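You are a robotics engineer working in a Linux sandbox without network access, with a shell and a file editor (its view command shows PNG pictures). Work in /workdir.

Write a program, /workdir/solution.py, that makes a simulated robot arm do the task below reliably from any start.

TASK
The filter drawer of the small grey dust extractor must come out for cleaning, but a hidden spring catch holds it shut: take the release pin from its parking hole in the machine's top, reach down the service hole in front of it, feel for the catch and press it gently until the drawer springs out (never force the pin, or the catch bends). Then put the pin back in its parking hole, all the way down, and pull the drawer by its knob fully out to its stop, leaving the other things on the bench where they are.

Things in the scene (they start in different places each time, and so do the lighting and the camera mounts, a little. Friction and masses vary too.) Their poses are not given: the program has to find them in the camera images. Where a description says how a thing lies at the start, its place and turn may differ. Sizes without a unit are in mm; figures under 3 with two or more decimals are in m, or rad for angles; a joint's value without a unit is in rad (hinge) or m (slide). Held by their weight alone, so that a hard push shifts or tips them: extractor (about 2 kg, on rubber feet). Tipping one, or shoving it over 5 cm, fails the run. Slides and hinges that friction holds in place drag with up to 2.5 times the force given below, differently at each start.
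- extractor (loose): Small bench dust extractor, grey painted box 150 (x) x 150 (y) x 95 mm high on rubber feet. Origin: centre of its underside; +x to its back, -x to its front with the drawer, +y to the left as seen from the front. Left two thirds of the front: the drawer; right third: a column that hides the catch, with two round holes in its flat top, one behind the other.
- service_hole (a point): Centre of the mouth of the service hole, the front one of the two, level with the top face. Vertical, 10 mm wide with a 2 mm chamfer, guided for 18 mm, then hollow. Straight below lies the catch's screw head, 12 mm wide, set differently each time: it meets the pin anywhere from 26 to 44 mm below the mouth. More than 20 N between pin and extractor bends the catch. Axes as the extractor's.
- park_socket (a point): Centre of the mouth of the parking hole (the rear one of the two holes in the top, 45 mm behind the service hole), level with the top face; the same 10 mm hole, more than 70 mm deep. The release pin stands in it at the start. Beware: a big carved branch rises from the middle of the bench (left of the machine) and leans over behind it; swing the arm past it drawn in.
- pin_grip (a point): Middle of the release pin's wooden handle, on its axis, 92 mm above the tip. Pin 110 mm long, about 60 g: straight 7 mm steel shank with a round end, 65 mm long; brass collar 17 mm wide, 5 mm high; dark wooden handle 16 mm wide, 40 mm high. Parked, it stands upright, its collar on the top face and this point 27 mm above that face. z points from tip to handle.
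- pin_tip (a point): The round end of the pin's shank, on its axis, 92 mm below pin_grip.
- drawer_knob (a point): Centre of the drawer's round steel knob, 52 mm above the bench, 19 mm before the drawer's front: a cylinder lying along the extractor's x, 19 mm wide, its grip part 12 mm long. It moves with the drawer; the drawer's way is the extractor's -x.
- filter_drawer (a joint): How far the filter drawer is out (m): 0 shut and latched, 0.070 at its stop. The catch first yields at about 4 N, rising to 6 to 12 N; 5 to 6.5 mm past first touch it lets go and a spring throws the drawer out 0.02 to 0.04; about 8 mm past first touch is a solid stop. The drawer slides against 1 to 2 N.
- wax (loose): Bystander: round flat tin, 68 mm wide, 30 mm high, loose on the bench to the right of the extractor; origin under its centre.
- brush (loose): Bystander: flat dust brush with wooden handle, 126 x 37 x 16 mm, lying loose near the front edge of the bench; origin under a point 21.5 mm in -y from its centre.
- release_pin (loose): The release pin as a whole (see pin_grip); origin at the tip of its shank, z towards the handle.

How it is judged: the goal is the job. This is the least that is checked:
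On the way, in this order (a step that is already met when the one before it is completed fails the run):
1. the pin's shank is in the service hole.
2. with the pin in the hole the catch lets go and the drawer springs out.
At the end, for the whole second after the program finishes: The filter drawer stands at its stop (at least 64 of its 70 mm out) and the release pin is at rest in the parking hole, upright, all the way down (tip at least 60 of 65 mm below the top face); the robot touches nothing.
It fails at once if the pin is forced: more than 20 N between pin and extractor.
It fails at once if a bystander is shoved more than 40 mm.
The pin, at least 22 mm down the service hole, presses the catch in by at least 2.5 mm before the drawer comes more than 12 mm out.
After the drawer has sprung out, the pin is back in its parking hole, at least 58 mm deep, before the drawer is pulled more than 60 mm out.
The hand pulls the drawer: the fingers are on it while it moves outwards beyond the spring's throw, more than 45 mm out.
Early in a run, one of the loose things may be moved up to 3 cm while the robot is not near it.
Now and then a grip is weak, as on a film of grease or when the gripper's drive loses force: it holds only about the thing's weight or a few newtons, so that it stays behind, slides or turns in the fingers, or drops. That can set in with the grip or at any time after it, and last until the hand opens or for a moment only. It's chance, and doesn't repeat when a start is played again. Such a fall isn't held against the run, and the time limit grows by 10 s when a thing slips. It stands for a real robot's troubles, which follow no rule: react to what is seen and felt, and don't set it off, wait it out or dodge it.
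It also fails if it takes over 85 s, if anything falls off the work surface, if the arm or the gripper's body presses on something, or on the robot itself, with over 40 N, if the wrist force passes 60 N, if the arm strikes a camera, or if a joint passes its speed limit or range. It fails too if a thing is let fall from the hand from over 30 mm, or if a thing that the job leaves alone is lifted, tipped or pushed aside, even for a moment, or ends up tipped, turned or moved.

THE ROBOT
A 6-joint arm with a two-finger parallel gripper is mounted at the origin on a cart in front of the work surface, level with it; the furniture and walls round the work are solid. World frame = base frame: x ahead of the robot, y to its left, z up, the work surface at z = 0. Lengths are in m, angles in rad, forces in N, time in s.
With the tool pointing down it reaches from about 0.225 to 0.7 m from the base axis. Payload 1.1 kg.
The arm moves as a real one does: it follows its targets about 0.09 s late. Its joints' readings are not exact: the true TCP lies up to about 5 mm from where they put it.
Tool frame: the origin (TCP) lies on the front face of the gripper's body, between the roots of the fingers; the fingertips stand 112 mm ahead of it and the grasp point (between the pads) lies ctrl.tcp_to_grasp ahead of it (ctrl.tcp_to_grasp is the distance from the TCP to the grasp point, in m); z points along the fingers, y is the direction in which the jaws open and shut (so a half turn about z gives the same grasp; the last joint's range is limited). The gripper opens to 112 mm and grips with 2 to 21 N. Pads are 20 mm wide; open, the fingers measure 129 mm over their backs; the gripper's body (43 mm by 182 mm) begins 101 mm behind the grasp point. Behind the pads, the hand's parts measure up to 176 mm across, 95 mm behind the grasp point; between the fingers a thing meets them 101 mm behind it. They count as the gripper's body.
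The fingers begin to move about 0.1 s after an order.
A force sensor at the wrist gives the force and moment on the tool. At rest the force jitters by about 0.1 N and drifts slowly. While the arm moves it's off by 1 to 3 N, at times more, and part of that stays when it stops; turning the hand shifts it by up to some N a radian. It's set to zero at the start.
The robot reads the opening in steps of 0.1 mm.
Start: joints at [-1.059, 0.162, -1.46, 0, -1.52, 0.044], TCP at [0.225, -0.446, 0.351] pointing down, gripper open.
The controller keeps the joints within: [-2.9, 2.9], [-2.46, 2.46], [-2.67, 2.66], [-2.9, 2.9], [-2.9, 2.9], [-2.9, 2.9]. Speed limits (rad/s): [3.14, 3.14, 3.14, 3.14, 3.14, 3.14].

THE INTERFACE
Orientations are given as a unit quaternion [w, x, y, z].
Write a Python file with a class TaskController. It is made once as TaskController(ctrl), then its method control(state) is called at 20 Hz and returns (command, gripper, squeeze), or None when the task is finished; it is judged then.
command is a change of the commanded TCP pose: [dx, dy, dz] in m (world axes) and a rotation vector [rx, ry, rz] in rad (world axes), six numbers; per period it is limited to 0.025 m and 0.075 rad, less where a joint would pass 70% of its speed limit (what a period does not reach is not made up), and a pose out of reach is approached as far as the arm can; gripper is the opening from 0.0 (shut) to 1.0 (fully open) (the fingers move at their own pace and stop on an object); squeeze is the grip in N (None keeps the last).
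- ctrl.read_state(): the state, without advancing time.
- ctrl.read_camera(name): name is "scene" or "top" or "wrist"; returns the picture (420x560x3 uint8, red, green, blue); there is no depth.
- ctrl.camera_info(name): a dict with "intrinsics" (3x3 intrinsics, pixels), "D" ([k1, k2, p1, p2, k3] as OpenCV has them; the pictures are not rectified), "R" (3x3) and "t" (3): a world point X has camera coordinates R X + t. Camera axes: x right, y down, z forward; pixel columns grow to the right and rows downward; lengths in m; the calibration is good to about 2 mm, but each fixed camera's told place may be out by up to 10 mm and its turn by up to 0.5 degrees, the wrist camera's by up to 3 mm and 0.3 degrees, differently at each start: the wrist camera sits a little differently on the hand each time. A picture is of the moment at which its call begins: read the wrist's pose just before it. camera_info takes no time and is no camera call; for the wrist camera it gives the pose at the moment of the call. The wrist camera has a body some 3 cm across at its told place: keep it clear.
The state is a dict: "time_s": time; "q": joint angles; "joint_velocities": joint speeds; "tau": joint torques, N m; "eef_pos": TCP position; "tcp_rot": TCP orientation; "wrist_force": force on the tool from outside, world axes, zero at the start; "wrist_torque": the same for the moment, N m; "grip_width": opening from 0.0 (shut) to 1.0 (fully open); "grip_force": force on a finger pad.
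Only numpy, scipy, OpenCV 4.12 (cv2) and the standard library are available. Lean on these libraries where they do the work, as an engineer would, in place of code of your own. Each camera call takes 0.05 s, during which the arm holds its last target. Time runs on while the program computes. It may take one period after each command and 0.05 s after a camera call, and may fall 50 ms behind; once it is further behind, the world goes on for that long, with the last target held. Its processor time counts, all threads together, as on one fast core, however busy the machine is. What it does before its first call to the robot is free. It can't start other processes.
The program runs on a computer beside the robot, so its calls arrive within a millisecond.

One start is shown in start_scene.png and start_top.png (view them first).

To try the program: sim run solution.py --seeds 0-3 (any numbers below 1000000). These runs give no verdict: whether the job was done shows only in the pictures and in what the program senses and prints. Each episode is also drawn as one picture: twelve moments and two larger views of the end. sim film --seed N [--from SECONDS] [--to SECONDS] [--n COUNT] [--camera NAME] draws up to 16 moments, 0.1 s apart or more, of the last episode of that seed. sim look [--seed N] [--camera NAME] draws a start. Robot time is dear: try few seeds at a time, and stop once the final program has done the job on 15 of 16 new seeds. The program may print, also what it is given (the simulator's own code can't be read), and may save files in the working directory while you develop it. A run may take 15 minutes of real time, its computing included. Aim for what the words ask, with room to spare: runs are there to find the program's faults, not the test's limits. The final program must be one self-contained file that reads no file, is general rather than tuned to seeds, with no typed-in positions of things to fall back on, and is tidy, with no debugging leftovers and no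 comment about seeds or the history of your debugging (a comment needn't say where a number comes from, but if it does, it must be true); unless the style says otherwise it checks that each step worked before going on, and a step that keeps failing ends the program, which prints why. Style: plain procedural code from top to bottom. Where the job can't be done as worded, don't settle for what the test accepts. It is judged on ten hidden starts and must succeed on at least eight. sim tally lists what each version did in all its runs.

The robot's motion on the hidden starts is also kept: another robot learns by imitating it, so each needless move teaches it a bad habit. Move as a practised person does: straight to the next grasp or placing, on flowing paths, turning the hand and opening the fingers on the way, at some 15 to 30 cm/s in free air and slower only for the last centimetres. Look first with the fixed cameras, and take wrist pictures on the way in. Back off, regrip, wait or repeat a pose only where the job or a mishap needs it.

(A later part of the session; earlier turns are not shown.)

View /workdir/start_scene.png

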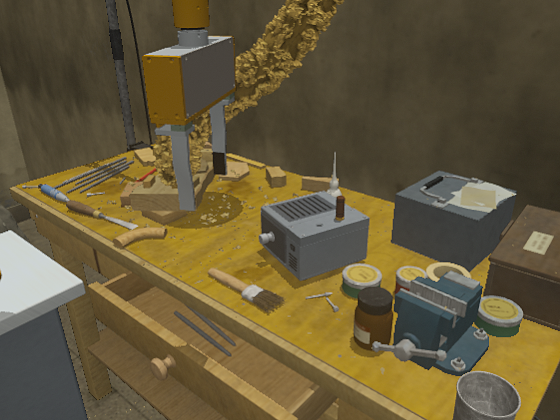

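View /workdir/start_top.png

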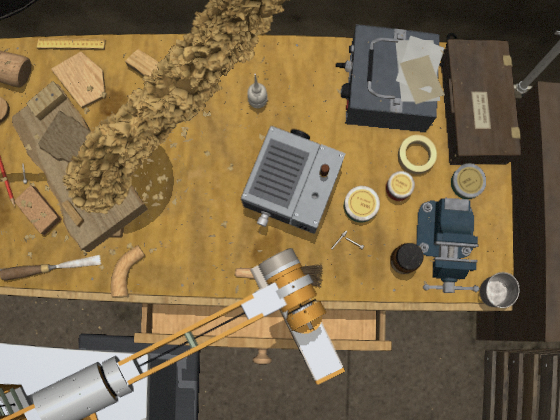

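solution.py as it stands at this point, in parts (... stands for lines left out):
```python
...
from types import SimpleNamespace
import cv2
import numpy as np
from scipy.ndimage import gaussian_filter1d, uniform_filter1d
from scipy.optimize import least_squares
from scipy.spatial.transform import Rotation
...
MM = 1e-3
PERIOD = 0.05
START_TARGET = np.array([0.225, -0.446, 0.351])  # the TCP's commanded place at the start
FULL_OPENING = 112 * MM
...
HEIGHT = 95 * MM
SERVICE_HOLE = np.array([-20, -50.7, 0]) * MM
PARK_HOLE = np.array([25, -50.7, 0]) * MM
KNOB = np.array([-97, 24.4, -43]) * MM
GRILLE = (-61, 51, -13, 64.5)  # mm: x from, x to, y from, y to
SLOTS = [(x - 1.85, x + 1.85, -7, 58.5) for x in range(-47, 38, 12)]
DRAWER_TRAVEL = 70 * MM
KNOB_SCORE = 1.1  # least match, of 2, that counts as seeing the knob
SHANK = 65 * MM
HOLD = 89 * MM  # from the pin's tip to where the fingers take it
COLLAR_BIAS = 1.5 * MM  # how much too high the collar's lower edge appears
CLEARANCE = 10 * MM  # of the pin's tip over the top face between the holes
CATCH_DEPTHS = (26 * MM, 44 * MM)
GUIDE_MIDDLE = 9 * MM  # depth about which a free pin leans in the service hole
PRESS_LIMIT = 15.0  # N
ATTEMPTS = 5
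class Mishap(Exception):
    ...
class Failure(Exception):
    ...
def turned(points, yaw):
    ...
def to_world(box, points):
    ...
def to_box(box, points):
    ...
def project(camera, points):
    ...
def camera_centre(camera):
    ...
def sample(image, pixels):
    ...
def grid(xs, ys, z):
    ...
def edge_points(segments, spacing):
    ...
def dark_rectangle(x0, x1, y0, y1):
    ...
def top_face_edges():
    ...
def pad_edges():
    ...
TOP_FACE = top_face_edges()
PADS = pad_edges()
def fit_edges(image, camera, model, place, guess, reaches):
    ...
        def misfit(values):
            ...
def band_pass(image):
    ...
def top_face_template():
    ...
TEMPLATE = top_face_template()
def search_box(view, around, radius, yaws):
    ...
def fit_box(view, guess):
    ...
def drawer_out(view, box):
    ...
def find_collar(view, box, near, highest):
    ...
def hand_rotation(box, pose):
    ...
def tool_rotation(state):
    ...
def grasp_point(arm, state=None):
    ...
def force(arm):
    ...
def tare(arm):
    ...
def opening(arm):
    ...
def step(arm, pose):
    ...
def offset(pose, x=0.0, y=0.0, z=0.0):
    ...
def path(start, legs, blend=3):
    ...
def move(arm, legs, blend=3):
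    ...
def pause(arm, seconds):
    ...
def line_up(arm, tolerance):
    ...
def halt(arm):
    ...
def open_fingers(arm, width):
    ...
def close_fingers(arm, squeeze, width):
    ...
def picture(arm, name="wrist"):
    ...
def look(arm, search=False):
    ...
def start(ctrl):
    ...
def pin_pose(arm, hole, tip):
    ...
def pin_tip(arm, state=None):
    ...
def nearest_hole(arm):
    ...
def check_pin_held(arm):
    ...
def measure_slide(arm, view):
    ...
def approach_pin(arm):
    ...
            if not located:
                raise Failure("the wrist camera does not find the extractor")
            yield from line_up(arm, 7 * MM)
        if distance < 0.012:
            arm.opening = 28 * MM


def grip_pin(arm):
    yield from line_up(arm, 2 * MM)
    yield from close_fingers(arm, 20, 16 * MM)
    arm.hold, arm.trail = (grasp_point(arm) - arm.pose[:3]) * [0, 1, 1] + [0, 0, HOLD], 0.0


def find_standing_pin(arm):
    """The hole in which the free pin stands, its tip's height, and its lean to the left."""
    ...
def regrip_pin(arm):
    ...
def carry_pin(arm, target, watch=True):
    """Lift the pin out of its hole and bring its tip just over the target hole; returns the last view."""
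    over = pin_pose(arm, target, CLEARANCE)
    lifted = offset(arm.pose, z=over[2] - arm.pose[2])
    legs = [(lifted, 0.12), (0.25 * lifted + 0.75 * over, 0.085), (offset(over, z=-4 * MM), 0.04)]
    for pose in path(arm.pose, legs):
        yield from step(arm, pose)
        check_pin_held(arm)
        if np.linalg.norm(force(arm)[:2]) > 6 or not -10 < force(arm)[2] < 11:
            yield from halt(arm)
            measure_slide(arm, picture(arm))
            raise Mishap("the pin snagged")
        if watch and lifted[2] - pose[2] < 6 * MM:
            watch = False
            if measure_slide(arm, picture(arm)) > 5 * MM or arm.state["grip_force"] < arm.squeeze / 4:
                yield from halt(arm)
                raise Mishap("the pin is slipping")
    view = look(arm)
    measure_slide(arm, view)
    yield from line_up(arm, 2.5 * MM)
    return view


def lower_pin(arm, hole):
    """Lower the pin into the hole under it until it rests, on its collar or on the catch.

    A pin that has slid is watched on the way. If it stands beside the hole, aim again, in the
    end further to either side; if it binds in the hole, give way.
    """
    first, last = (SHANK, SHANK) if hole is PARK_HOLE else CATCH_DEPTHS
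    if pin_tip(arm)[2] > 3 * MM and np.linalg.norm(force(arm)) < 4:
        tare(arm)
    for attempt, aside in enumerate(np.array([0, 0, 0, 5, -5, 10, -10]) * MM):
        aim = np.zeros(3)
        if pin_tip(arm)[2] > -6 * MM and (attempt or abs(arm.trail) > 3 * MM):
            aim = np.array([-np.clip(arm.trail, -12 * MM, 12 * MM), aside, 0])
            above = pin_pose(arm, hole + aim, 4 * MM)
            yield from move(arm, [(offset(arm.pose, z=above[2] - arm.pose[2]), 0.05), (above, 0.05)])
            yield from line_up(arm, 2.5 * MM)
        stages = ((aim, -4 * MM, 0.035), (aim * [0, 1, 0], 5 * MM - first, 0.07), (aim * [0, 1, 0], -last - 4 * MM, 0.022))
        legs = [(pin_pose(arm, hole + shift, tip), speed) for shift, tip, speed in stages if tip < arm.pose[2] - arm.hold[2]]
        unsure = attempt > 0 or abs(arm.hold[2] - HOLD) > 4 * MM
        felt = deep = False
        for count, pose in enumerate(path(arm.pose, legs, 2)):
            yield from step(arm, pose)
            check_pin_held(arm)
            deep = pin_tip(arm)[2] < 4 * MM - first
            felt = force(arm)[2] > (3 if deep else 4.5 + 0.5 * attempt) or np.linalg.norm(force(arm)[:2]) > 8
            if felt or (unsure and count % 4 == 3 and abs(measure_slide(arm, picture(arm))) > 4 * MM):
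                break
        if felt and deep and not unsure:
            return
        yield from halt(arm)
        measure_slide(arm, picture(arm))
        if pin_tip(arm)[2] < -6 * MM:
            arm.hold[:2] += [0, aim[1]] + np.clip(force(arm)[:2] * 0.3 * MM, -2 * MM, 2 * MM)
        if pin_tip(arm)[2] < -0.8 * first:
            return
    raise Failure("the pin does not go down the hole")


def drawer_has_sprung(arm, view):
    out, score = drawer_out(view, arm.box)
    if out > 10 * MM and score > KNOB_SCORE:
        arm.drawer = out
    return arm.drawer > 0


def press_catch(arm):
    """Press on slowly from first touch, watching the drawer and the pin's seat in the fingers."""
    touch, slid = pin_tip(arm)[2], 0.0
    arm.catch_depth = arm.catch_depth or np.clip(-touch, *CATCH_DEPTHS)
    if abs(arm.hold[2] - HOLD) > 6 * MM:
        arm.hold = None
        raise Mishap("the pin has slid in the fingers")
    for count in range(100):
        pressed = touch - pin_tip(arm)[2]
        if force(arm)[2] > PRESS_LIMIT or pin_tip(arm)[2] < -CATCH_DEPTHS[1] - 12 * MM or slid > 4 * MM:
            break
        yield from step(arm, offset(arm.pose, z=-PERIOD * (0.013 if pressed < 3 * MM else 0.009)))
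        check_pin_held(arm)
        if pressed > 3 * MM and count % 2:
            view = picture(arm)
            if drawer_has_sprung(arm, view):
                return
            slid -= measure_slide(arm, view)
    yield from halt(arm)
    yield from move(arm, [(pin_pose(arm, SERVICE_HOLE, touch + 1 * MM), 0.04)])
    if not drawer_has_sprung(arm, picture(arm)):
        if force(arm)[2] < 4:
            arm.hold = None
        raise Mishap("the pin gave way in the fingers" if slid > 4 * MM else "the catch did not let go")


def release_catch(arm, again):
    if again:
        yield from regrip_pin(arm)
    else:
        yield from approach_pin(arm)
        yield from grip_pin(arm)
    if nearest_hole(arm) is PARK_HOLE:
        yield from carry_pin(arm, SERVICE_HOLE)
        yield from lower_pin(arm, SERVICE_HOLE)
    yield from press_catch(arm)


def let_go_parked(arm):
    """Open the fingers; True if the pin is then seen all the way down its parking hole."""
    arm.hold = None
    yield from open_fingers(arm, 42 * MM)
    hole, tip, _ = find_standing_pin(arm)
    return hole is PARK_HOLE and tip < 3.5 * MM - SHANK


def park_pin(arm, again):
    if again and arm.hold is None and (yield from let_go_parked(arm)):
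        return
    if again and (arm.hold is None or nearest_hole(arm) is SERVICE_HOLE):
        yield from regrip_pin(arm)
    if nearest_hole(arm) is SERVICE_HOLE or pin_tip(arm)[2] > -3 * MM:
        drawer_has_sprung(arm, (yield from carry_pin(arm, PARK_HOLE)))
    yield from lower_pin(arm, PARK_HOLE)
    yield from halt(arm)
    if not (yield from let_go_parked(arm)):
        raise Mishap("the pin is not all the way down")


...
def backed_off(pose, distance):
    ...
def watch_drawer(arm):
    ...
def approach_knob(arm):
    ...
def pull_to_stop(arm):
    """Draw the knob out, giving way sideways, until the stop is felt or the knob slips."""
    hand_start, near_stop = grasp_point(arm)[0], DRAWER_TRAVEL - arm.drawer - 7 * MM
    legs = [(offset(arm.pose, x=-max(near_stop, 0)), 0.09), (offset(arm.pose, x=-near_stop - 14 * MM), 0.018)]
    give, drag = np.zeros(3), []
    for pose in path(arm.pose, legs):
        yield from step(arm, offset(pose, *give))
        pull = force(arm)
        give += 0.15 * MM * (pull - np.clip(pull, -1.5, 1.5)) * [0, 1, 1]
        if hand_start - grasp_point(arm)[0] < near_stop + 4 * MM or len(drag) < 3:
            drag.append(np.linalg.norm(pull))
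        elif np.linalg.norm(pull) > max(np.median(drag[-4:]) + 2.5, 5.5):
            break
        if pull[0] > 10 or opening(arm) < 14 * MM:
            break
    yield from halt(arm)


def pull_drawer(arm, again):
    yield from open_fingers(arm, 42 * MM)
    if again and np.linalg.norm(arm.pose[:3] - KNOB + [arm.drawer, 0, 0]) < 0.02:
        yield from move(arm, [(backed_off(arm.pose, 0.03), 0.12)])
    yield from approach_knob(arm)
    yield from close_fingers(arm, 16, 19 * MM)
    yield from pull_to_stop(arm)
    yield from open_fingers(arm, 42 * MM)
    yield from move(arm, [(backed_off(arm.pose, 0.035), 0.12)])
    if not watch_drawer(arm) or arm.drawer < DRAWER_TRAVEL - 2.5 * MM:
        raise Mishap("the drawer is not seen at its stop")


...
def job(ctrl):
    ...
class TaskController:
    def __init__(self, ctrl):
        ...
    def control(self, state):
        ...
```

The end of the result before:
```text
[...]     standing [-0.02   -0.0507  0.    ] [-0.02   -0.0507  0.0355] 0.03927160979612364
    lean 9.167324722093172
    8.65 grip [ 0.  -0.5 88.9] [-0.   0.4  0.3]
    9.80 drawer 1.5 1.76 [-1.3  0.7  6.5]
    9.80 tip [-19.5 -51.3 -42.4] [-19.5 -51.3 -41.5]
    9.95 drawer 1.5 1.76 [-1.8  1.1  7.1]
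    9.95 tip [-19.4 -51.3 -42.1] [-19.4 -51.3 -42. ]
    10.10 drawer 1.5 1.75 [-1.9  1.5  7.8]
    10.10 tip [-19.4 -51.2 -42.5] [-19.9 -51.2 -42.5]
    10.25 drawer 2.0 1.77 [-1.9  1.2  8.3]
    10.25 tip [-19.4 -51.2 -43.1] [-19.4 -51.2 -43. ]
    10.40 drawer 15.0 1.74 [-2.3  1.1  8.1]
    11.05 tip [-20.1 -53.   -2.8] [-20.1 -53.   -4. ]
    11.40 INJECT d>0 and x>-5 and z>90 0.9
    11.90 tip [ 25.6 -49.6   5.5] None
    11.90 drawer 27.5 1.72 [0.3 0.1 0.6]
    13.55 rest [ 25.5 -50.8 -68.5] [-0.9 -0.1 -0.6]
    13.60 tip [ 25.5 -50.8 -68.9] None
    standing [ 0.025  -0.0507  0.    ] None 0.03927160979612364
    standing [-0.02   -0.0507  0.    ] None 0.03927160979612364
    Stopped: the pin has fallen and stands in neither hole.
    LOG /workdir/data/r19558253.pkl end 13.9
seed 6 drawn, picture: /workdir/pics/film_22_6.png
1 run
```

```bash
cd /workdir; python3 - <<'E'
s=open('work.py').read()
def rep(a,b):
    global s
    assert s.count(a)==1,a
    s=s.replace(a,b)
rep('''    touch, slid = pin_tip(arm)[2], 0.0
''','''    measure_slide(arm, picture(arm))
    touch, slid = pin_tip(arm)[2], 0.0
''')
rep('''        if force(arm)[2] < 4:
            arm.hold = None''','''        if force(arm)[2] < 5.5:
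            arm.hold = None''')
open('work.py','w').write(s)
E
python3 mkdev.py injA.py "[('d>0 and x>-5 and z>90',0.9,9),('x<-125','weak',9)]"
python3 mkdev.py injB.py "[('x<-15 and z<70','weak',9)]"
(sim run injA.py --seeds 0 > A.txt &  sim run injB.py --seeds 6 > B.txt; wait); cat A.txt B.txt | grep -v look
```

```text
seed 0: ran (15.58 s, 0.08 s of it while the program computed)
  peaks (forces smoothed over 0.04 s; joint_speed as a share of its limit): {'wrist_N': 7.33, 'joint_speed': 0.51}
  printed:
    pads [-1.3  1.1 -0.9] 0.975
    top [ 0.498 -0.334  0.095 -0.489] 0.82
    3.00 grip [ 0.  -0.  89.1] [ 0.1 -0.1  0.4]
    3.70 tip [ 25.1 -50.7  -3.8] [ 25.1 -50.7  -4.5]
    4.60 tip [-19.3 -51.7   5.5] [-19.3 -51.7   5.5]
    6.05 rest [-19.5 -50.4 -35.9] [-0.1 -0.1  3.5]
    6.05 tip [-19.5 -50.4 -35.9] [-19.  -50.4 -35. ]
    6.40 drawer 1.0 1.76 [-0.8 -0.1  6.8]
    6.40 tip [-19.4 -50.8 -38.9] [-19.4 -50.8 -39. ]
    6.55 drawer 1.0 1.75 [-1.  -0.1  7.4]
    6.55 tip [-19.4 -50.9 -39.7] [-19.4 -50.9 -39.5]
    6.70 drawer 6.5 1.75 [-0.8  0.3  7.5]
    6.70 tip [-19.4 -50.8 -40.4] [-19.4 -50.8 -40.5]
    6.85 drawer 18.0 1.76 [-1.1  0.2  8.1]
    7.45 tip [-20.  -50.8  -5.5] [-20.  -50.8  -6. ]
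    7.80 INJECT d>0 and x>-5 and z>90 0.9
    8.35 tip [ 25.7 -49.1   5.9] [ 25.7 -49.1 -64. ]
    8.35 drawer 23.0 1.74 [ 0.4 -0.5  1.1]
    8.60 tip [ 26.5 -51.  -64.5] [ 25.  -51.  -64.5]
    8.80 rest [ 26.3 -51.5 -67.3] [0.4 0.1 0.8]
    8.85 tip [ 26.2 -51.5 -67.9] [ 25.2 -51.5 -64. ]
    standing [ 0.025  -0.0507  0.    ] [ 0.0245 -0.0507 -0.0005] 0.035138338252274984
    knob 20.5 1.91
    knob 20.0 1.93
    12.20 INJECT x<-125 weak
    13.40 pulled 76.3 [ 3.3 -0.7 -0.3] 2.4 [0.  0.  0.1]
    knob 69.0 1.94
    Done: the pin is parked and the drawer is at its stop.
    LOG /workdir/data/r19675377.pkl end 14.15
seed 0 drawn, picture: /workdir/pics/film_25_0.png
1 run
seed 6: ran (20.9 s)
  peaks (forces smoothed over 0.04 s; joint_speed as a share of its limit): {'wrist_N': 7.93, 'joint_speed': 0.51}
  printed:
    pads [ 0.2  1.1 -2.3] 0.925
    top [ 0.465 -0.395  0.095 -0.349] 0.88
    2.85 grip [ 0.   0.4 89.1] [0.1 0.  0.2]
    3.55 tip [ 25.4 -50.5  -3.9] [ 25.4 -50.5  -4.5]
    4.45 tip [-18.9 -51.    6. ] [-18.9 -51.    6. ]
    5.20 INJECT x<-15 and z<70 weak
    6.05 rest [-19.1 -51.  -39.3] [-0.2 -0.4  3.8]
    6.05 tip [-19.1 -51.  -39.3] [-19.1 -51.  -32. ]
    6.1 s, release_catch: the pin has slid in the fingers
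    standing [ 0.025  -0.0507  0.    ] None 0.032306181154005145
    standing [-0.02   -0.0507  0.    ] [-0.021  -0.0507  0.0355] 0.032306181154005145
    lean 4.077734428593769
    7.30 grip [ 0.  -0.7 88.6] [0.1 0.2 0.1]
    7.70 tip [-20.4 -51.4 -31.7] [-19.9 -51.4 -33.5]
    8.25 drawer 1.5 1.77 [-0.5 -0.2  1.2]
    8.25 tip [-19.3 -51.9 -38.1] [-19.3 -51.9 -33. ]
    8.60 drawer 1.5 1.77 [-0.3 -0.1  0.8]
    8.7 s, release_catch: the pin gave way in the fingers
    standing [ 0.025  -0.0507  0.    ] None 0.032306181154005145
    standing [-0.02   -0.0507  0.    ] [-0.021  -0.0507  0.0275] 0.032306181154005145
    lean -6.854849498578375
    9.85 grip [ 0.   0.1 89.8] [-0.7  0.5  1.1]
    10.35 tip [-18.8 -49.6 -31.9] [-18.8 -49.6 -31.5]
    10.90 drawer 1.5 1.79 [-1.2  0.4  6.2]
    10.90 tip [-19.2 -50.6 -35. ] [-19.2 -50.6 -34.5]
    11.05 drawer 1.5 1.78 [-1.8  0.4  6.6]
    11.05 tip [-19.2 -50.6 -35.1] [-19.2 -50.6 -35. ]
    11.20 drawer 1.5 1.79 [-1.3  0.6  6.6]
    11.20 tip [-19.2 -50.6 -35.5] [-19.2 -50.6 -35.5]
    11.35 drawer 1.5 1.79 [-1.6  0.6  7.2]
    11.35 tip [-19.2 -50.7 -36. ] [-19.2 -50.7 -36. ]
    11.50 drawer 16.0 1.75 [-1.6  0.6  7. ]
    12.05 tip [-19.1 -49.3  -7.5] [-19.1 -49.3  -8.5]
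    12.95 tip [ 25.4 -50.4   5.4] [ 25.4 -50.4   5.5]
    12.95 drawer 27.0 1.72 [-0.5  0.4 -0.4]
    14.50 rest [ 25.6 -51.  -64.3] [0.1 0.1 4.1]
    standing [ 0.025  -0.0507  0.    ] [ 2.50000000e-02 -5.07000000e-02  1.34441069e-17] 0.032306181154005145
    knob 24.5 1.91
    knob 24.0 1.94
    18.80 pulled 69.3 [ 6.  -0.5 -4.3] 2.6 [ 0.  -0.1 -0.6]
    knob 70.5 1.94
    Done: the pin is parked and the drawer is at its stop.
    LOG /workdir/data/r19747268.pkl end 19.55
seed 6 drawn, picture: /workdir/pics/film_24_6.png
1 run
```

```bash
cd /workdir; python3 - <<'E'
s=open('work.py').read()
def rep(a,b):
    global s
    assert s.count(a)==1,a
    s=s.replace(a,b)
rep('''        if np.linalg.norm(force(arm)[:2]) > 6 or not -10 < force(arm)[2] < 11:
''','''        scraping = pin_tip(arm)[2] > -10 * MM and force(arm)[2] > 7
        if scraping or np.linalg.norm(force(arm)[:2]) > 6 or force(arm)[2] < -10:
''')
rep('''            if drawer_has_sprung(arm, view):
                return
''','''            if drawer_has_sprung(arm, view):
                yield from halt(arm)
                return
''')
rep('''def grip_pin(arm):
''','''def grip_pin(arm):
    """Close the fingers on the pin and note the hold: the way from its tip to the grasp point."""
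''')
rep('''        stages = ((aim, -4 * MM, 0.035), (aim * [0, 1, 0], 5 * MM - first, 0.07), (aim * [0, 1, 0], -last - 4 * MM, 0.022))
        legs = [(pin_pose(arm, hole + shift, tip), speed) for shift, tip, speed in stages if tip < arm.pose[2] - arm.hold[2]]
''','''        below = hole + [0, aim[1], 0]
        legs = [(pin_pose(arm, hole + aim, -4 * MM), 0.035), (pin_pose(arm, below, 5 * MM - first), 0.07),
                (pin_pose(arm, below, -last - 4 * MM), 0.022)]
        legs = [leg for leg in legs if leg[0][2] < arm.pose[2]]
''')
rep('''        legs = [(offset(arm.pose, x=-max''' if False else '''def release_catch(arm, again):
''','''def release_catch(arm, again):
    """Take the pin to the service hole and press until the drawer is seen to spring out."""
''')
rep('''def park_pin(arm, again):
''','''def park_pin(arm, again):
    """Put the pin back in its parking hole, from wherever a mishap has left it."""
''')
rep('''def pull_drawer(arm, again):
''','''def pull_drawer(arm, again):
    """Take the knob, pull, let go, and see that the drawer stands at its stop."""
''')
rep('''def drawer_has_sprung(arm, view):
''','''def drawer_has_sprung(arm, view):
    """Whether the drawer has been seen out; notes how far."""
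''')
open('work.py','w').write(s)
E
python3 mkdev.py; cat solution.py; awk 'length>120' solution.py
```

```text
"""Release a dust extractor's filter drawer with its pin, park the pin and pull the drawer out.

All motion is planned in the extractor's frame (origin: centre of its top face). A hand pose
is [x, y, z, roll, pitch, yaw]: the grasp point, then the turns about x, y and z of a hand that
points down. The hand stays rolled to the right, which keeps it clear of the carved branch.
"""
from types import SimpleNamespace

import cv2
import numpy as np
from scipy.ndimage import gaussian_filter1d, uniform_filter1d
from scipy.optimize import least_squares
from scipy.spatial.transform import Rotation

cv2.setNumThreads(1)

MM = 1e-3
PERIOD = 0.05
START_TARGET = np.array([0.225, -0.446, 0.351])  # the TCP's commanded place at the start
FULL_OPENING = 112 * MM

# The extractor, in its own frame.
HEIGHT = 95 * MM
SERVICE_HOLE = np.array([-20, -50.7, 0]) * MM
PARK_HOLE = np.array([25, -50.7, 0]) * MM
KNOB = np.array([-97, 24.4, -43]) * MM
GRILLE = (-61, 51, -13, 64.5)  # mm: x from, x to, y from, y to
SLOTS = [(x - 1.85, x + 1.85, -7, 58.5) for x in range(-47, 38, 12)]
DRAWER_TRAVEL = 70 * MM
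KNOB_SCORE = 1.1  # least match, of 2, that counts as seeing the knob

SHANK = 65 * MM
HOLD = 89 * MM  # from the pin's tip to where the fingers take it
COLLAR_BIAS = 1.5 * MM  # how much too high the collar's lower edge appears
CLEARANCE = 10 * MM  # of the pin's tip over the top face between the holes
CATCH_DEPTHS = (26 * MM, 44 * MM)
GUIDE_MIDDLE = 9 * MM  # depth about which a free pin leans in the service hole
PRESS_LIMIT = 15.0  # N
ATTEMPTS = 5


class Mishap(Exception):
    """A step went wrong and is worth another try."""


class Failure(Exception):
    """The job cannot go on."""


# ---------------------------------------------------------------- geometry

def turned(points, yaw):
    c, s = np.cos(yaw), np.sin(yaw)
    return points @ np.array([[c, s, 0], [-s, c, 0], [0, 0, 1]])


def to_world(box, points):
    """box is the extractor's pose [x, y, z, yaw]."""
    return turned(points, box[3]) + box[:3]


def to_box(box, points):
    return turned(points - box[:3], -box[3])


def project(camera, points):
    seen = points @ camera["R"].T + camera["t"]
    xy = seen[..., :2] / seen[..., 2:]
    k = camera["intrinsics"]
    radial = 1 + camera["D"][0] * (xy ** 2).sum(-1, keepdims=True)
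    return xy * np.maximum(radial, 0.5) * k.diagonal()[:2] + k[:2, 2]


def camera_centre(camera):
    return -camera["R"].T @ camera["t"]


def sample(image, pixels):
    return cv2.remap(image, pixels.astype(np.float32), None, cv2.INTER_LINEAR,
                     borderMode=cv2.BORDER_REPLICATE)


def grid(xs, ys, z):
    return np.stack(np.broadcast_arrays(xs[:, None], ys[None, :], z), -1)


# ---------------------------------------------------------------- vision

def edge_points(segments, spacing):
    """Points and tangents (m) along segments (mm) that have their brighter side on the right."""
    points, tangents = [], []
    for a, b in np.array(segments, float):
        length = np.linalg.norm(b - a)
        count = max(int(length / spacing), 1)
        points.append(a + np.linspace(0, 1, count + 2)[1:-1, None] * (b - a))
        tangents.append(np.tile((b - a) / length, (count, 1)))
    return np.vstack(points) * MM, np.vstack(tangents) * MM


def dark_rectangle(x0, x1, y0, y1):
    corners = [(x0, y0, 0), (x1, y0, 0), (x1, y1, 0), (x0, y1, 0)]
    return list(zip(corners, corners[1:] + corners[:1]))


def top_face_edges():
    column = [(75.3, -26, 0), (75.3, -75.3, 0), (-75.3, -75.3, 0), (-75.3, -26, 0)]
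    sharp = edge_points(dark_rectangle(*GRILLE) + list(zip(column, column[1:])), 3.5)
    slots = edge_points([side for slot in SLOTS for side in dark_rectangle(*slot)], 9)
    return np.vstack([sharp[0], slots[0]]), np.vstack([sharp[1], slots[1]])


def pad_edges():
    """Outline of the two black pads of the open gripper, in the tool frame."""
    outline = np.array([(8.8, 58.3, 110.4), (8.8, 58.3, 77.1), (-8.8, 58.3, 77.1),
                        (-8.8, 56.1, 77.1), (-8.8, 56.1, 110.4), (8.8, 56.1, 110.4)])
    sides = [(outline[i + 1], outline[i]) for i in (0, 1, 3, 4)]
    return edge_points(sides + [(b * [1, -1, 1], a * [1, -1, 1]) for a, b in sides], 2.5)


TOP_FACE = top_face_edges()
PADS = pad_edges()


def fit_edges(image, camera, model, place, guess, reaches):
    """Adjust guess until place(guess, model points) lies on the picture's edges.

    reaches are the search distances (pixels) of successive passes. Returns the parameters
    and the share of the model's points that found their edge.
    """
    points, tangents = model
    image = image.astype(np.float32)
    for reach in reaches:
        pixels = project(camera, place(guess, points))
        along = project(camera, place(guess, points + tangents)) - pixels
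        normals = along[:, ::-1] * [-1, 1] / np.linalg.norm(along, axis=1, keepdims=True)
        steps = np.arange(-reach - 1.5, reach + 1.6, 0.5)
        profile = sample(image, pixels[:, None] + normals[:, None] * steps[:, None])
        slope = gaussian_filter1d(profile, 1.5, axis=1, order=1) / (profile.mean(1, keepdims=True) + 10)
        peak = slope.argmax(1)
        inside = ((pixels > 2) & (pixels < np.array(image.shape[::-1]) - 3)).all(1)
        found = np.flatnonzero(inside & (peak > 1) & (peak < len(steps) - 2) & (slope.max(1) > 0.02))
        if len(found) < 20:
            return guess, 0.0
        before, at, after = (slope[found, peak[found] + i] for i in (-1, 0, 1))
        offset = steps[peak[found]] + 0.25 * (before - after) / (before - 2 * at + after - 1e-9)

        def misfit(values):
            moved = project(camera, place(values, points[found])) - pixels[found]
            return (moved * normals[found]).sum(1) - offset

        fit = least_squares(misfit, guess, loss="soft_l1" if reach > 2 else "cauchy",
                            f_scale=0.4, x_scale="jac", max_nfev=8)
        guess = fit.x
    return guess, (np.abs(fit.fun) < 0.6).sum() / len(points)


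def band_pass(image):
    image = np.log(image.astype(np.float32) + 10)
    return np.clip(cv2.GaussianBlur(image, (0, 0), 0.7) - cv2.GaussianBlur(image, (0, 0), 5), -0.3, 0.3)


def top_face_template():
    """The top face's look in the blue channel at 2 mm per pixel, x down the rows."""
    face = np.full((180, 180), 60, np.float32)
    for (x0, x1, y0, y1), shade in [((-75, 75, -75, 75), 160), (GRILLE, 95)] + [(s, 45) for s in SLOTS]:
        face[round(x0) + 90:round(x1) + 90, round(y0) + 90:round(y1) + 90] = shade
    return band_pass(cv2.resize(face, (90, 90), interpolation=cv2.INTER_AREA))


TEMPLATE = top_face_template()


def search_box(view, around, radius, yaws):
    """Best match of the top face within radius of a pose, over the given turns from it."""
    steps = np.arange(-radius - 89 * MM, radius + 90 * MM, 2 * MM)
    flat = band_pass(sample(view.image[..., 2], project(view.camera, to_world(around, grid(steps, steps, 0)))))
    matches = []
    for yaw in yaws:
        turn = cv2.getRotationMatrix2D((44.5, 44.5), np.degrees(yaw), 1)
        scores = cv2.matchTemplate(flat, cv2.warpAffine(TEMPLATE, turn, (90, 90)), cv2.TM_CCOEFF_NORMED)
        _, score, _, (column, row) = cv2.minMaxLoc(scores)
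        matches.append((score, steps[row] + 89 * MM, steps[column] + 89 * MM, yaw))
    score, x, y, yaw = max(matches)
    return np.r_[to_world(around, np.array([x, y, 0])), around[3] + yaw], score


def fit_box(view, guess):
    return fit_edges(view.image[..., 2], view.camera, TOP_FACE, to_world, guess, (4, 2.5, 1.5))


def drawer_out(view, box):
    """How far the drawer is out, from the grey knob standing clear of the bench's colour."""
    xs = np.arange(12, -100, -0.5) * MM
    ys = np.arange(-22, 22.1, 1) * MM
    strip = sample(view.image, project(view.camera, to_world(box, KNOB + grid(xs, ys, 0)))).astype(float)
    grey = np.clip(((strip[..., 2] + 3) / (strip[..., 0] + 3) - 0.5) / 0.3, 0, 1)
    middle = grey[:, np.abs(ys) < 7 * MM].mean(1)
    flanks = grey[:, (np.abs(ys) > 13 * MM) & (np.abs(ys) < 18 * MM)].mean(1)
    body = uniform_filter1d(middle - flanks, 22)
    end = np.roll(uniform_filter1d(middle, 10), -7) - np.roll(uniform_filter1d(middle, 10), -17)
    score = np.where((xs < 4 * MM) & (xs > -DRAWER_TRAVEL - 6 * MM), body + end, -1)
    return -xs[score.argmax()], score.max()


def find_collar(view, box, near, highest):
    """Place of the collar's underside, the pin's tip being no higher than highest; None if not seen.

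    The collar is a yellow band between the grey box and the brown handle. It is sought in the
    vertical plane along the holes through near, up to 10 mm either side of it.
    """
    xs = near[0] + np.arange(-10, 10.1, 0.5) * MM
    zs = np.arange(-14 * MM, highest + SHANK + 15 * MM, 0.5 * MM)
    angles = np.radians(np.linspace(-70, 70, 9))
    arc = 8.5 * MM * np.column_stack([np.sin(angles), -np.cos(angles), 0 * angles])
    centres = np.stack(np.broadcast_arrays(xs[:, None], near[1], zs), -1).reshape(-1, 1, 3)
    colours = sample(view.image, project(view.camera, to_world(box, centres + arc))).astype(float)
    green, blue = colours[..., 1], colours[..., 2]
    yellow = np.clip((green - blue) / (green + blue + 10), 0, 0.5).mean(1).reshape(len(xs), -1)
    band = uniform_filter1d(yellow, 9, axis=1)
    score = band[:, 16:-16] - np.maximum(band[:, :-32], band[:, 32:])
    i, j = np.unravel_index(score.argmax(), score.shape)
    if score[i, j] < 0.06:
        return None
    rise = gaussian_filter1d(yellow[i], 1.5, order=1)[j:j + 17]
    return np.array([xs[i], near[1], zs[j + rise.argmax()] - COLLAR_BIAS])


# ---------------------------------------------------------------- the arm

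def hand_rotation(box, pose):
    return Rotation.from_euler("z", box[3]) * Rotation.from_euler("XYZ", pose[3:]) * Rotation.from_euler("x", np.pi)


def tool_rotation(state):
    return Rotation.from_quat(state["tcp_rot"], scalar_first=True)


def grasp_point(arm, state=None):
    """Where the grasp point is, in the extractor's frame."""
    state = state or arm.state
    return to_box(arm.box, state["eef_pos"] + tool_rotation(state).apply([0, 0, arm.ctrl.tcp_to_grasp]))


def force(arm):
    """Force on the tool since the last tare, in the extractor's axes."""
    return turned(np.mean(arm.forces[-2:], axis=0) - arm.tare, -arm.box[3])


def tare(arm):
    arm.tare = np.mean(arm.forces[-5:], axis=0)


def opening(arm):
    return arm.state["grip_width"] * FULL_OPENING


def step(arm, pose):
    """Command one period's motion to pose, easing in the latest estimate of the extractor's place."""
    arm.pose = np.array(pose, float)
    arm.easing += 0.4 * (arm.box - arm.easing)
    arm.frame += 0.4 * (arm.easing - arm.frame)
    rotation = hand_rotation(arm.frame, arm.pose)
    move = to_world(arm.frame, arm.pose[:3]) - rotation.apply([0, 0, arm.ctrl.tcp_to_grasp]) - arm.position
    turn = (rotation * arm.rotation.inv()).as_rotvec()
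    share = 1 / max(1, np.linalg.norm(move) / 0.022, np.linalg.norm(turn) / 0.072)
    arm.position = arm.position + share * move
    arm.rotation = Rotation.from_rotvec(share * turn) * arm.rotation
    arm.state = yield share * np.r_[move, turn], arm.opening / FULL_OPENING, arm.squeeze
    arm.forces.append(arm.state["wrist_force"])


def offset(pose, x=0.0, y=0.0, z=0.0):
    return pose + np.array([x, y, z, 0, 0, 0])


def path(start, legs, blend=3):
    """Poses, one per period, through (pose, speed) legs; corners are rounded over blend periods."""
    poses, times = [start], [0.0]
    for pose, speed in legs:
        change = pose - poses[-1]
        times.append(times[-1] + max(np.linalg.norm(change[:3]) / speed, np.linalg.norm(change[3:]) / 1.3, 1e-3))
        poses.append(pose)
    clock = np.arange(1 - blend, times[-1] / PERIOD + blend - 1) * PERIOD
    route = np.column_stack([np.interp(clock, times, column) for column in np.transpose(poses)])
    route = gaussian_filter1d(route, blend / 2.2, axis=0, mode="nearest", radius=blend)
    return np.vstack([route[1:], poses[-1]])


def move(arm, legs, blend=3):
    for pose in path(arm.pose, legs, blend):
        yield from step(arm, pose)


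def pause(arm, seconds):
    for _ in range(round(seconds / PERIOD)):
        yield from step(arm, arm.pose)


def line_up(arm, tolerance):
    """Hold the pose until the hand is over its commanded place, trimming an error that lasts."""
    for count in range(30):
        error = (grasp_point(arm) - arm.pose[:3]) * [1, 1, 0]
        if np.linalg.norm(error) < tolerance:
            return
        if count > 12 and np.linalg.norm(force(arm)) < 2.5:
            arm.position = arm.position + 0.1 * turned(error, arm.box[3])
        yield from step(arm, arm.pose)


def halt(arm):
    """Take back the part of the command that the arm has not yet followed."""
    yield from step(arm, np.r_[grasp_point(arm), arm.pose[3:]])


def open_fingers(arm, width):
    """Open until the fingers are clear of what they held."""
    clear = min(max(opening(arm), 19 * MM) + 4 * MM, width - 1 * MM)
    arm.opening = width
    for _ in range(15):
        if opening(arm) > clear:
            return
        yield from step(arm, arm.pose)


def close_fingers(arm, squeeze, width):
    """Grip a thing of the given width, and check that it is there and firmly held."""
    tare(arm)
    arm.opening, arm.squeeze = 0.0, squeeze
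    for count in range(20):
        before = opening(arm)
        yield from step(arm, arm.pose)
        if count > 2 and before - opening(arm) < 0.5 * MM:
            break
    if abs(opening(arm) - width) > 3 * MM:
        raise Mishap(f"the fingers closed to {opening(arm) / MM:.0f} mm")
    if arm.state["grip_force"] < squeeze / 2:
        raise Mishap("the grip is weak")


def picture(arm, name="wrist"):
    state, camera = arm.ctrl.read_state(), dict(arm.ctrl.camera_info(name))
    image = arm.ctrl.read_camera(name)
    if name == "wrist":
        camera["t"] = camera["t"] + camera["R"] @ tool_rotation(state).apply(arm.camera_shift)
    arm.state = arm.ctrl.read_state()
    return SimpleNamespace(image=image, camera=camera, state=state)


def look(arm, search=False):
    """Take a wrist picture and update the extractor's pose from it."""
    view = picture(arm)
    guess = search_box(view, arm.box, 50 * MM, np.radians(np.arange(-12, 13, 4)))[0] if search else arm.box
    box, share = fit_box(view, guess)
    view.located = share > 0.4
    if view.located:
        arm.box = box
    return view


# ---------------------------------------------------------------- finding things at the start

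def start(ctrl):
    """Find the wrist camera's seat from the finger pads, and the extractor from above."""
    arm = SimpleNamespace(ctrl=ctrl, state=ctrl.read_state(), camera_shift=np.zeros(3), tare=np.zeros(3),
                          forces=[], opening=FULL_OPENING, squeeze=10.0, hold=None, trail=0.0,
                          catch_depth=None, drawer=0.0)
    view = picture(arm)
    tool = tool_rotation(view.state)
< truncated lines 369-377 >
...= eye + axis * (HEIGHT - eye[2]) / axis[2]
    arm.box, score = search_box(view, np.r_[middle, 0], 0.19, np.radians(np.arange(-68, 33, 4)))
    if score < 0.45:
        raise Failure("the extractor is not seen from above")
    arm.frame, arm.easing = arm.box.copy(), arm.box.copy()

    heading = tool.as_euler("ZYX")[0]
    arm.position, arm.rotation = START_TARGET, Rotation.from_euler("ZYX", [heading, 0, np.pi])
    arm.pose = np.r_[to_box(arm.box, START_TARGET - [0, 0, ctrl.tcp_to_grasp]), 0, 0, heading - arm.box[3]]
    reach = np.linalg.norm(to_world(arm.box, PARK_HOLE)[:2])
    arm.pin_roll = np.radians(np.interp(reach, [0.66, 0.74], [22, 0]))  # rolling costs reach
    return arm


# ---------------------------------------------------------------- the pin

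def pin_pose(arm, hole, tip):
    """Hand pose for the pin's tip at a height on a hole's axis, the jaws along the line of the holes."""
    hold = [0, 0, HOLD] if arm.hold is None else arm.hold
    return np.r_[hole + [0, 0, tip] + hold, arm.pin_roll, 0, -np.pi / 2]


def pin_tip(arm, state=None):
    return grasp_point(arm, state) - arm.hold


def nearest_hole(arm):
    return min((PARK_HOLE, SERVICE_HOLE), key=lambda hole: abs(hole[0] - grasp_point(arm)[0]))


def check_pin_held(arm):
    if opening(arm) < 13 * MM:
        arm.hold = None
        raise Mishap("the pin slipped out of the fingers")


def measure_slide(arm, view):
    """How far the pin has slid down in the fingers since the last look. Updates the hold, and
    how far the tip trails along the line of the holes if the pin has slid down and been dragged."""
    expected = pin_tip(arm, view.state)
    collar = find_collar(view, arm.box, expected, expected[2] + 30 * MM)
    if collar is None:
        return 0.0
    slide = expected[2] + SHANK - collar[2]
    arm.hold[2] += slide
    dragged = arm.hold[2] > HOLD + 4 * MM
    arm.trail = (collar[0] - expected[0]) * arm.hold[2] / (arm.hold[2] - SHANK) if dragged else 0.0
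    return slide


def approach_pin(arm):
    """Fly from the start to the parked pin, refining the extractor's pose on the way in."""
    grasp = pin_pose(arm, PARK_HOLE, -SHANK)
    legs = [(offset(grasp, x=-0.025, z=0.08), 0.26), (offset(grasp, z=0.055), 0.13),
            (offset(grasp, z=0.015), 0.09), (grasp, 0.05)]
    looks, located = [0.15, 0.065, 0.025], False
    arm.opening = 46 * MM
    for pose in path(arm.pose, legs, 5):
        distance = np.linalg.norm(pose[:3] - grasp[:3])
        yield from step(arm, pose)
        if looks and distance < looks[0]:
            located |= look(arm, search=looks.pop(0) > 0.05).located
        if 0.028 < distance < 0.042:
            if not located:
                raise Failure("the wrist camera does not find the extractor")
            yield from line_up(arm, 7 * MM)
        if distance < 0.012:
            arm.opening = 28 * MM


def grip_pin(arm):
    """Close the fingers on the pin and note the hold: the way from its tip to the grasp point."""
    yield from line_up(arm, 2 * MM)
    yield from close_fingers(arm, 20, 16 * MM)
    arm.hold, arm.trail = (grasp_point(arm) - arm.pose[:3]) * [0, 1, 1] + [0, 0, HOLD], 0.0


def find_standing_pin(arm):
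    """The hole in which the free pin stands, its tip's height, and its lean to the left."""
    view = look(arm)
    for hole in (PARK_HOLE, SERVICE_HOLE):
        collar = find_collar(view, arm.box, hole, -15 * MM)
        if collar is None:
            continue
        if hole is PARK_HOLE:
            return hole, max(collar[2], 0) - SHANK, 0.0
        # Leaning away from the camera makes the collar look higher than the catch holds it.
        depth = arm.catch_depth or np.clip(SHANK - collar[2], *CATCH_DEPTHS)
        sight = to_box(arm.box, camera_centre(view.camera)) - collar
        aside = (collar[2] - SHANK + depth) * -sight[1] / sight[2]
        return hole, -depth, np.clip(aside / (SHANK - depth + GUIDE_MIDDLE), -0.16, 0.16)
    raise Failure("the pin has fallen and stands in neither hole")


def regrip_pin(arm):
    """Let the pin stand in a hole, unless it already does, and take it afresh."""
    if arm.hold is not None:
        hole = nearest_hole(arm)
        if pin_tip(arm)[2] > -3 * MM and np.linalg.norm((pin_tip(arm) - hole)[:2]) > 4 * MM:
            yield from carry_pin(arm, hole, watch=False)
        yield from lower_pin(arm, hole)
        yield from halt(arm)
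        arm.hold = None
    yield from open_fingers(arm, 40 * MM)
    yield from pause(arm, 0.2)
    hole, tip, lean = find_standing_pin(arm)
    grasp = pin_pose(arm, hole, tip) + [0, lean * (tip + HOLD + GUIDE_MIDDLE), 0, -lean, 0, 0]
    legs = [(grasp, 0.08)]
    if abs(grasp[0] - arm.pose[0]) > 7 * MM:
        over = max(arm.pose[2], grasp[2] + 44 * MM)
        legs = [(offset(pose, z=over - pose[2]), 0.12) for pose in (arm.pose, grasp)] + legs
    yield from move(arm, legs)
    yield from grip_pin(arm)
    if lean:
        yield from move(arm, [(pin_pose(arm, hole, tip), 0.03)])


def carry_pin(arm, target, watch=True):
    """Lift the pin out of its hole and bring its tip just over the target hole; returns the last view."""
    over = pin_pose(arm, target, CLEARANCE)
    lifted = offset(arm.pose, z=over[2] - arm.pose[2])
    legs = [(lifted, 0.12), (0.25 * lifted + 0.75 * over, 0.085), (offset(over, z=-4 * MM), 0.04)]
    for pose in path(arm.pose, legs):
        yield from step(arm, pose)
        check_pin_held(arm)
        scraping = pin_tip(arm)[2] > -10 * MM and force(arm)[2] > 7
        if scraping or np.linalg.norm(force(arm)[:2]) > 6 or force(arm)[2] < -10:
            yield from halt(arm)
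            measure_slide(arm, picture(arm))
            raise Mishap("the pin snagged")
        if watch and lifted[2] - pose[2] < 6 * MM:
            watch = False
            if measure_slide(arm, picture(arm)) > 5 * MM or arm.state["grip_force"] < arm.squeeze / 4:
                yield from halt(arm)
                raise Mishap("the pin is slipping")
    view = look(arm)
    measure_slide(arm, view)
    yield from line_up(arm, 2.5 * MM)
    return view


def lower_pin(arm, hole):
    """Lower the pin into the hole under it until it rests, on its collar or on the catch.

    A pin that has slid is watched on the way. If it stands beside the hole, aim again, in the
    end further to either side; if it binds in the hole, give way.
    """
    first, last = (SHANK, SHANK) if hole is PARK_HOLE else CATCH_DEPTHS
    if pin_tip(arm)[2] > 3 * MM and np.linalg.norm(force(arm)) < 4:
        tare(arm)
    for attempt, aside in enumerate(np.array([0, 0, 0, 5, -5, 10, -10]) * MM):
        aim = np.zeros(3)
        if pin_tip(arm)[2] > -6 * MM and (attempt or abs(arm.trail) > 3 * MM):
            aim = np.array([-np.clip(arm.trail, -12 * MM, 12 * MM), aside, 0])
            above = pin_pose(arm, hole + aim, 4 * MM)
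            yield from move(arm, [(offset(arm.pose, z=above[2] - arm.pose[2]), 0.05), (above, 0.05)])
            yield from line_up(arm, 2.5 * MM)
        below = hole + [0, aim[1], 0]
        legs = [(pin_pose(arm, hole + aim, -4 * MM), 0.035), (pin_pose(arm, below, 5 * MM - first), 0.07),
                (pin_pose(arm, below, -last - 4 * MM), 0.022)]
        legs = [leg for leg in legs if leg[0][2] < arm.pose[2]]
        unsure = attempt > 0 or abs(arm.hold[2] - HOLD) > 4 * MM
        felt = deep = False
        for count, pose in enumerate(path(arm.pose, legs, 2)):
            yield from step(arm, pose)
            check_pin_held(arm)
            deep = pin_tip(arm)[2] < 4 * MM - first
            felt = force(arm)[2] > (3 if deep else 4.5 + 0.5 * attempt) or np.linalg.norm(force(arm)[:2]) > 8
            if felt or (unsure and count % 4 == 3 and abs(measure_slide(arm, picture(arm))) > 4 * MM):
                break
        if felt and deep and not unsure:
            return
        yield from halt(arm)
        measure_slide(arm, picture(arm))
        if pin_tip(arm)[2] < -6 * MM:
            arm.hold[:2] += [0, aim[1]] + np.clip(force(arm)[:2] * 0.3 * MM, -2 * MM, 2 * MM)
        if pin_tip(arm)[2] < -0.8 * first:
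            return
    raise Failure("the pin does not go down the hole")


def drawer_has_sprung(arm, view):
    """Whether the drawer has been seen out; notes how far."""
    out, score = drawer_out(view, arm.box)
    if out > 10 * MM and score > KNOB_SCORE:
        arm.drawer = out
    return arm.drawer > 0


def press_catch(arm):
    """Press on slowly from first touch, watching the drawer and the pin's seat in the fingers."""
    measure_slide(arm, picture(arm))
    touch, slid = pin_tip(arm)[2], 0.0
    arm.catch_depth = arm.catch_depth or np.clip(-touch, *CATCH_DEPTHS)
    if abs(arm.hold[2] - HOLD) > 6 * MM:
        arm.hold = None
        raise Mishap("the pin has slid in the fingers")
    for count in range(100):
        pressed = touch - pin_tip(arm)[2]
        if force(arm)[2] > PRESS_LIMIT or pin_tip(arm)[2] < -CATCH_DEPTHS[1] - 12 * MM or slid > 4 * MM:
            break
        yield from step(arm, offset(arm.pose, z=-PERIOD * (0.013 if pressed < 3 * MM else 0.009)))
        check_pin_held(arm)
        if pressed > 3 * MM and count % 2:
            view = picture(arm)
            if drawer_has_sprung(arm, view):
                yield from halt(arm)
                return
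            slid -= measure_slide(arm, view)
    yield from halt(arm)
    yield from move(arm, [(pin_pose(arm, SERVICE_HOLE, touch + 1 * MM), 0.04)])
    if not drawer_has_sprung(arm, picture(arm)):
        if force(arm)[2] < 5.5:
            arm.hold = None
        raise Mishap("the pin gave way in the fingers" if slid > 4 * MM else "the catch did not let go")


def release_catch(arm, again):
    """Take the pin to the service hole and press until the drawer is seen to spring out."""
    if again:
        yield from regrip_pin(arm)
    else:
        yield from approach_pin(arm)
        yield from grip_pin(arm)
    if nearest_hole(arm) is PARK_HOLE:
        yield from carry_pin(arm, SERVICE_HOLE)
        yield from lower_pin(arm, SERVICE_HOLE)
    yield from press_catch(arm)


def let_go_parked(arm):
    """Open the fingers; True if the pin is then seen all the way down its parking hole."""
    arm.hold = None
    yield from open_fingers(arm, 42 * MM)
    hole, tip, _ = find_standing_pin(arm)
    return hole is PARK_HOLE and tip < 3.5 * MM - SHANK


def park_pin(arm, again):
    """Put the pin back in its parking hole, from wherever a mishap has left it."""
    if again and arm.hold is None and (yield from let_go_parked(arm)):
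        return
    if again and (arm.hold is None or nearest_hole(arm) is SERVICE_HOLE):
        yield from regrip_pin(arm)
    if nearest_hole(arm) is SERVICE_HOLE or pin_tip(arm)[2] > -3 * MM:
        drawer_has_sprung(arm, (yield from carry_pin(arm, PARK_HOLE)))
    yield from lower_pin(arm, PARK_HOLE)
    yield from halt(arm)
    if not (yield from let_go_parked(arm)):
        raise Mishap("the pin is not all the way down")


# ---------------------------------------------------------------- the drawer

def backed_off(pose, distance):
    """The pose drawn back along the fingers."""
    return offset(pose, *Rotation.from_euler("XYZ", pose[3:]).apply([0, 0, distance]))


def watch_drawer(arm):
    """Update how far the drawer is out; False if the knob is not seen."""
    out, score = drawer_out(look(arm), arm.box)
    if score > KNOB_SCORE:
        arm.drawer = out
    return score > KNOB_SCORE


def approach_knob(arm):
    """Bring the open fingers round the knob. From the pin, turn mainly once past the branch."""
    planned, shift = arm.drawer, 0.0
    grasp = np.r_[KNOB - [planned, 0, 0], np.radians([28, -20, 0])]
    legs = [(backed_off(grasp, 0.018), 0.11), (grasp, 0.055)]
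    if arm.pose[0] > KNOB[0]:
        over_pin = offset(arm.pose, z=max(0.072 - arm.pose[2], 0))
        over_corner = np.r_[-0.06, PARK_HOLE[1], 0.064, 0.75 * arm.pose[3:] + 0.25 * grasp[3:]]
        legs = [(over_pin, 0.17), (over_corner, 0.24), (backed_off(grasp, 0.05), 0.24)] + legs
    looks = [0.06, 0.03]
    for pose in path(arm.pose, legs, 4):
        shift += 0.3 * (planned - arm.drawer - shift)
        yield from step(arm, offset(pose, x=shift))
        distance = np.linalg.norm(pose[:3] - grasp[:3])
        if looks and distance < looks[0]:
            looks.pop(0)
            watch_drawer(arm)
        if not looks and distance < 0.012:
            arm.opening = 32 * MM
    yield from line_up(arm, 2.5 * MM)


def pull_to_stop(arm):
    """Draw the knob out, giving way sideways, until the stop is felt or the knob slips."""
    hand_start, near_stop = grasp_point(arm)[0], DRAWER_TRAVEL - arm.drawer - 7 * MM
    legs = [(offset(arm.pose, x=-max(near_stop, 0)), 0.09), (offset(arm.pose, x=-near_stop - 14 * MM), 0.018)]
    give, drag = np.zeros(3), []
    for pose in path(arm.pose, legs):
        yield from step(arm, offset(pose, *give))
        pull = force(arm)
        give += 0.15 * MM * (pull - np.clip(pull, -1.5, 1.5)) * [0, 1, 1]
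        if hand_start - grasp_point(arm)[0] < near_stop + 4 * MM or len(drag) < 3:
            drag.append(np.linalg.norm(pull))
        elif np.linalg.norm(pull) > max(np.median(drag[-4:]) + 2.5, 5.5):
            break
        if pull[0] > 10 or opening(arm) < 14 * MM:
            break
    yield from halt(arm)


def pull_drawer(arm, again):
    """Take the knob, pull, let go, and see that the drawer stands at its stop."""
    yield from open_fingers(arm, 42 * MM)
    if again and np.linalg.norm(arm.pose[:3] - KNOB + [arm.drawer, 0, 0]) < 0.02:
        yield from move(arm, [(backed_off(arm.pose, 0.03), 0.12)])
    yield from approach_knob(arm)
    yield from close_fingers(arm, 16, 19 * MM)
    yield from pull_to_stop(arm)
    yield from open_fingers(arm, 42 * MM)
    yield from move(arm, [(backed_off(arm.pose, 0.035), 0.12)])
    if not watch_drawer(arm) or arm.drawer < DRAWER_TRAVEL - 2.5 * MM:
        raise Mishap("the drawer is not seen at its stop")


# ---------------------------------------------------------------- the job

def job(ctrl):
    try:
        arm = start(ctrl)
        for stage in (release_catch, park_pin, pull_drawer):
            for attempt in range(ATTEMPTS):
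                try:
                    yield from stage(arm, attempt > 0)
                    break
                except Mishap as mishap:
                    print(f"{arm.state['time_s']:.1f} s, {stage.__name__}: {mishap}")
            else:
                raise Failure(f"{stage.__name__} failed {ATTEMPTS} times")
        print("Done: the pin is parked and the drawer is at its stop.")
    except Failure as reason:
        print(f"Stopped: {reason}.")


class TaskController:
    def __init__(self, ctrl):
        self.job = job(ctrl)
        self.started = False

    def control(self, state):
        try:
            return self.job.send(state if self.started else None)
        except StopIteration:
            return None
        finally:
            self.started = True
```

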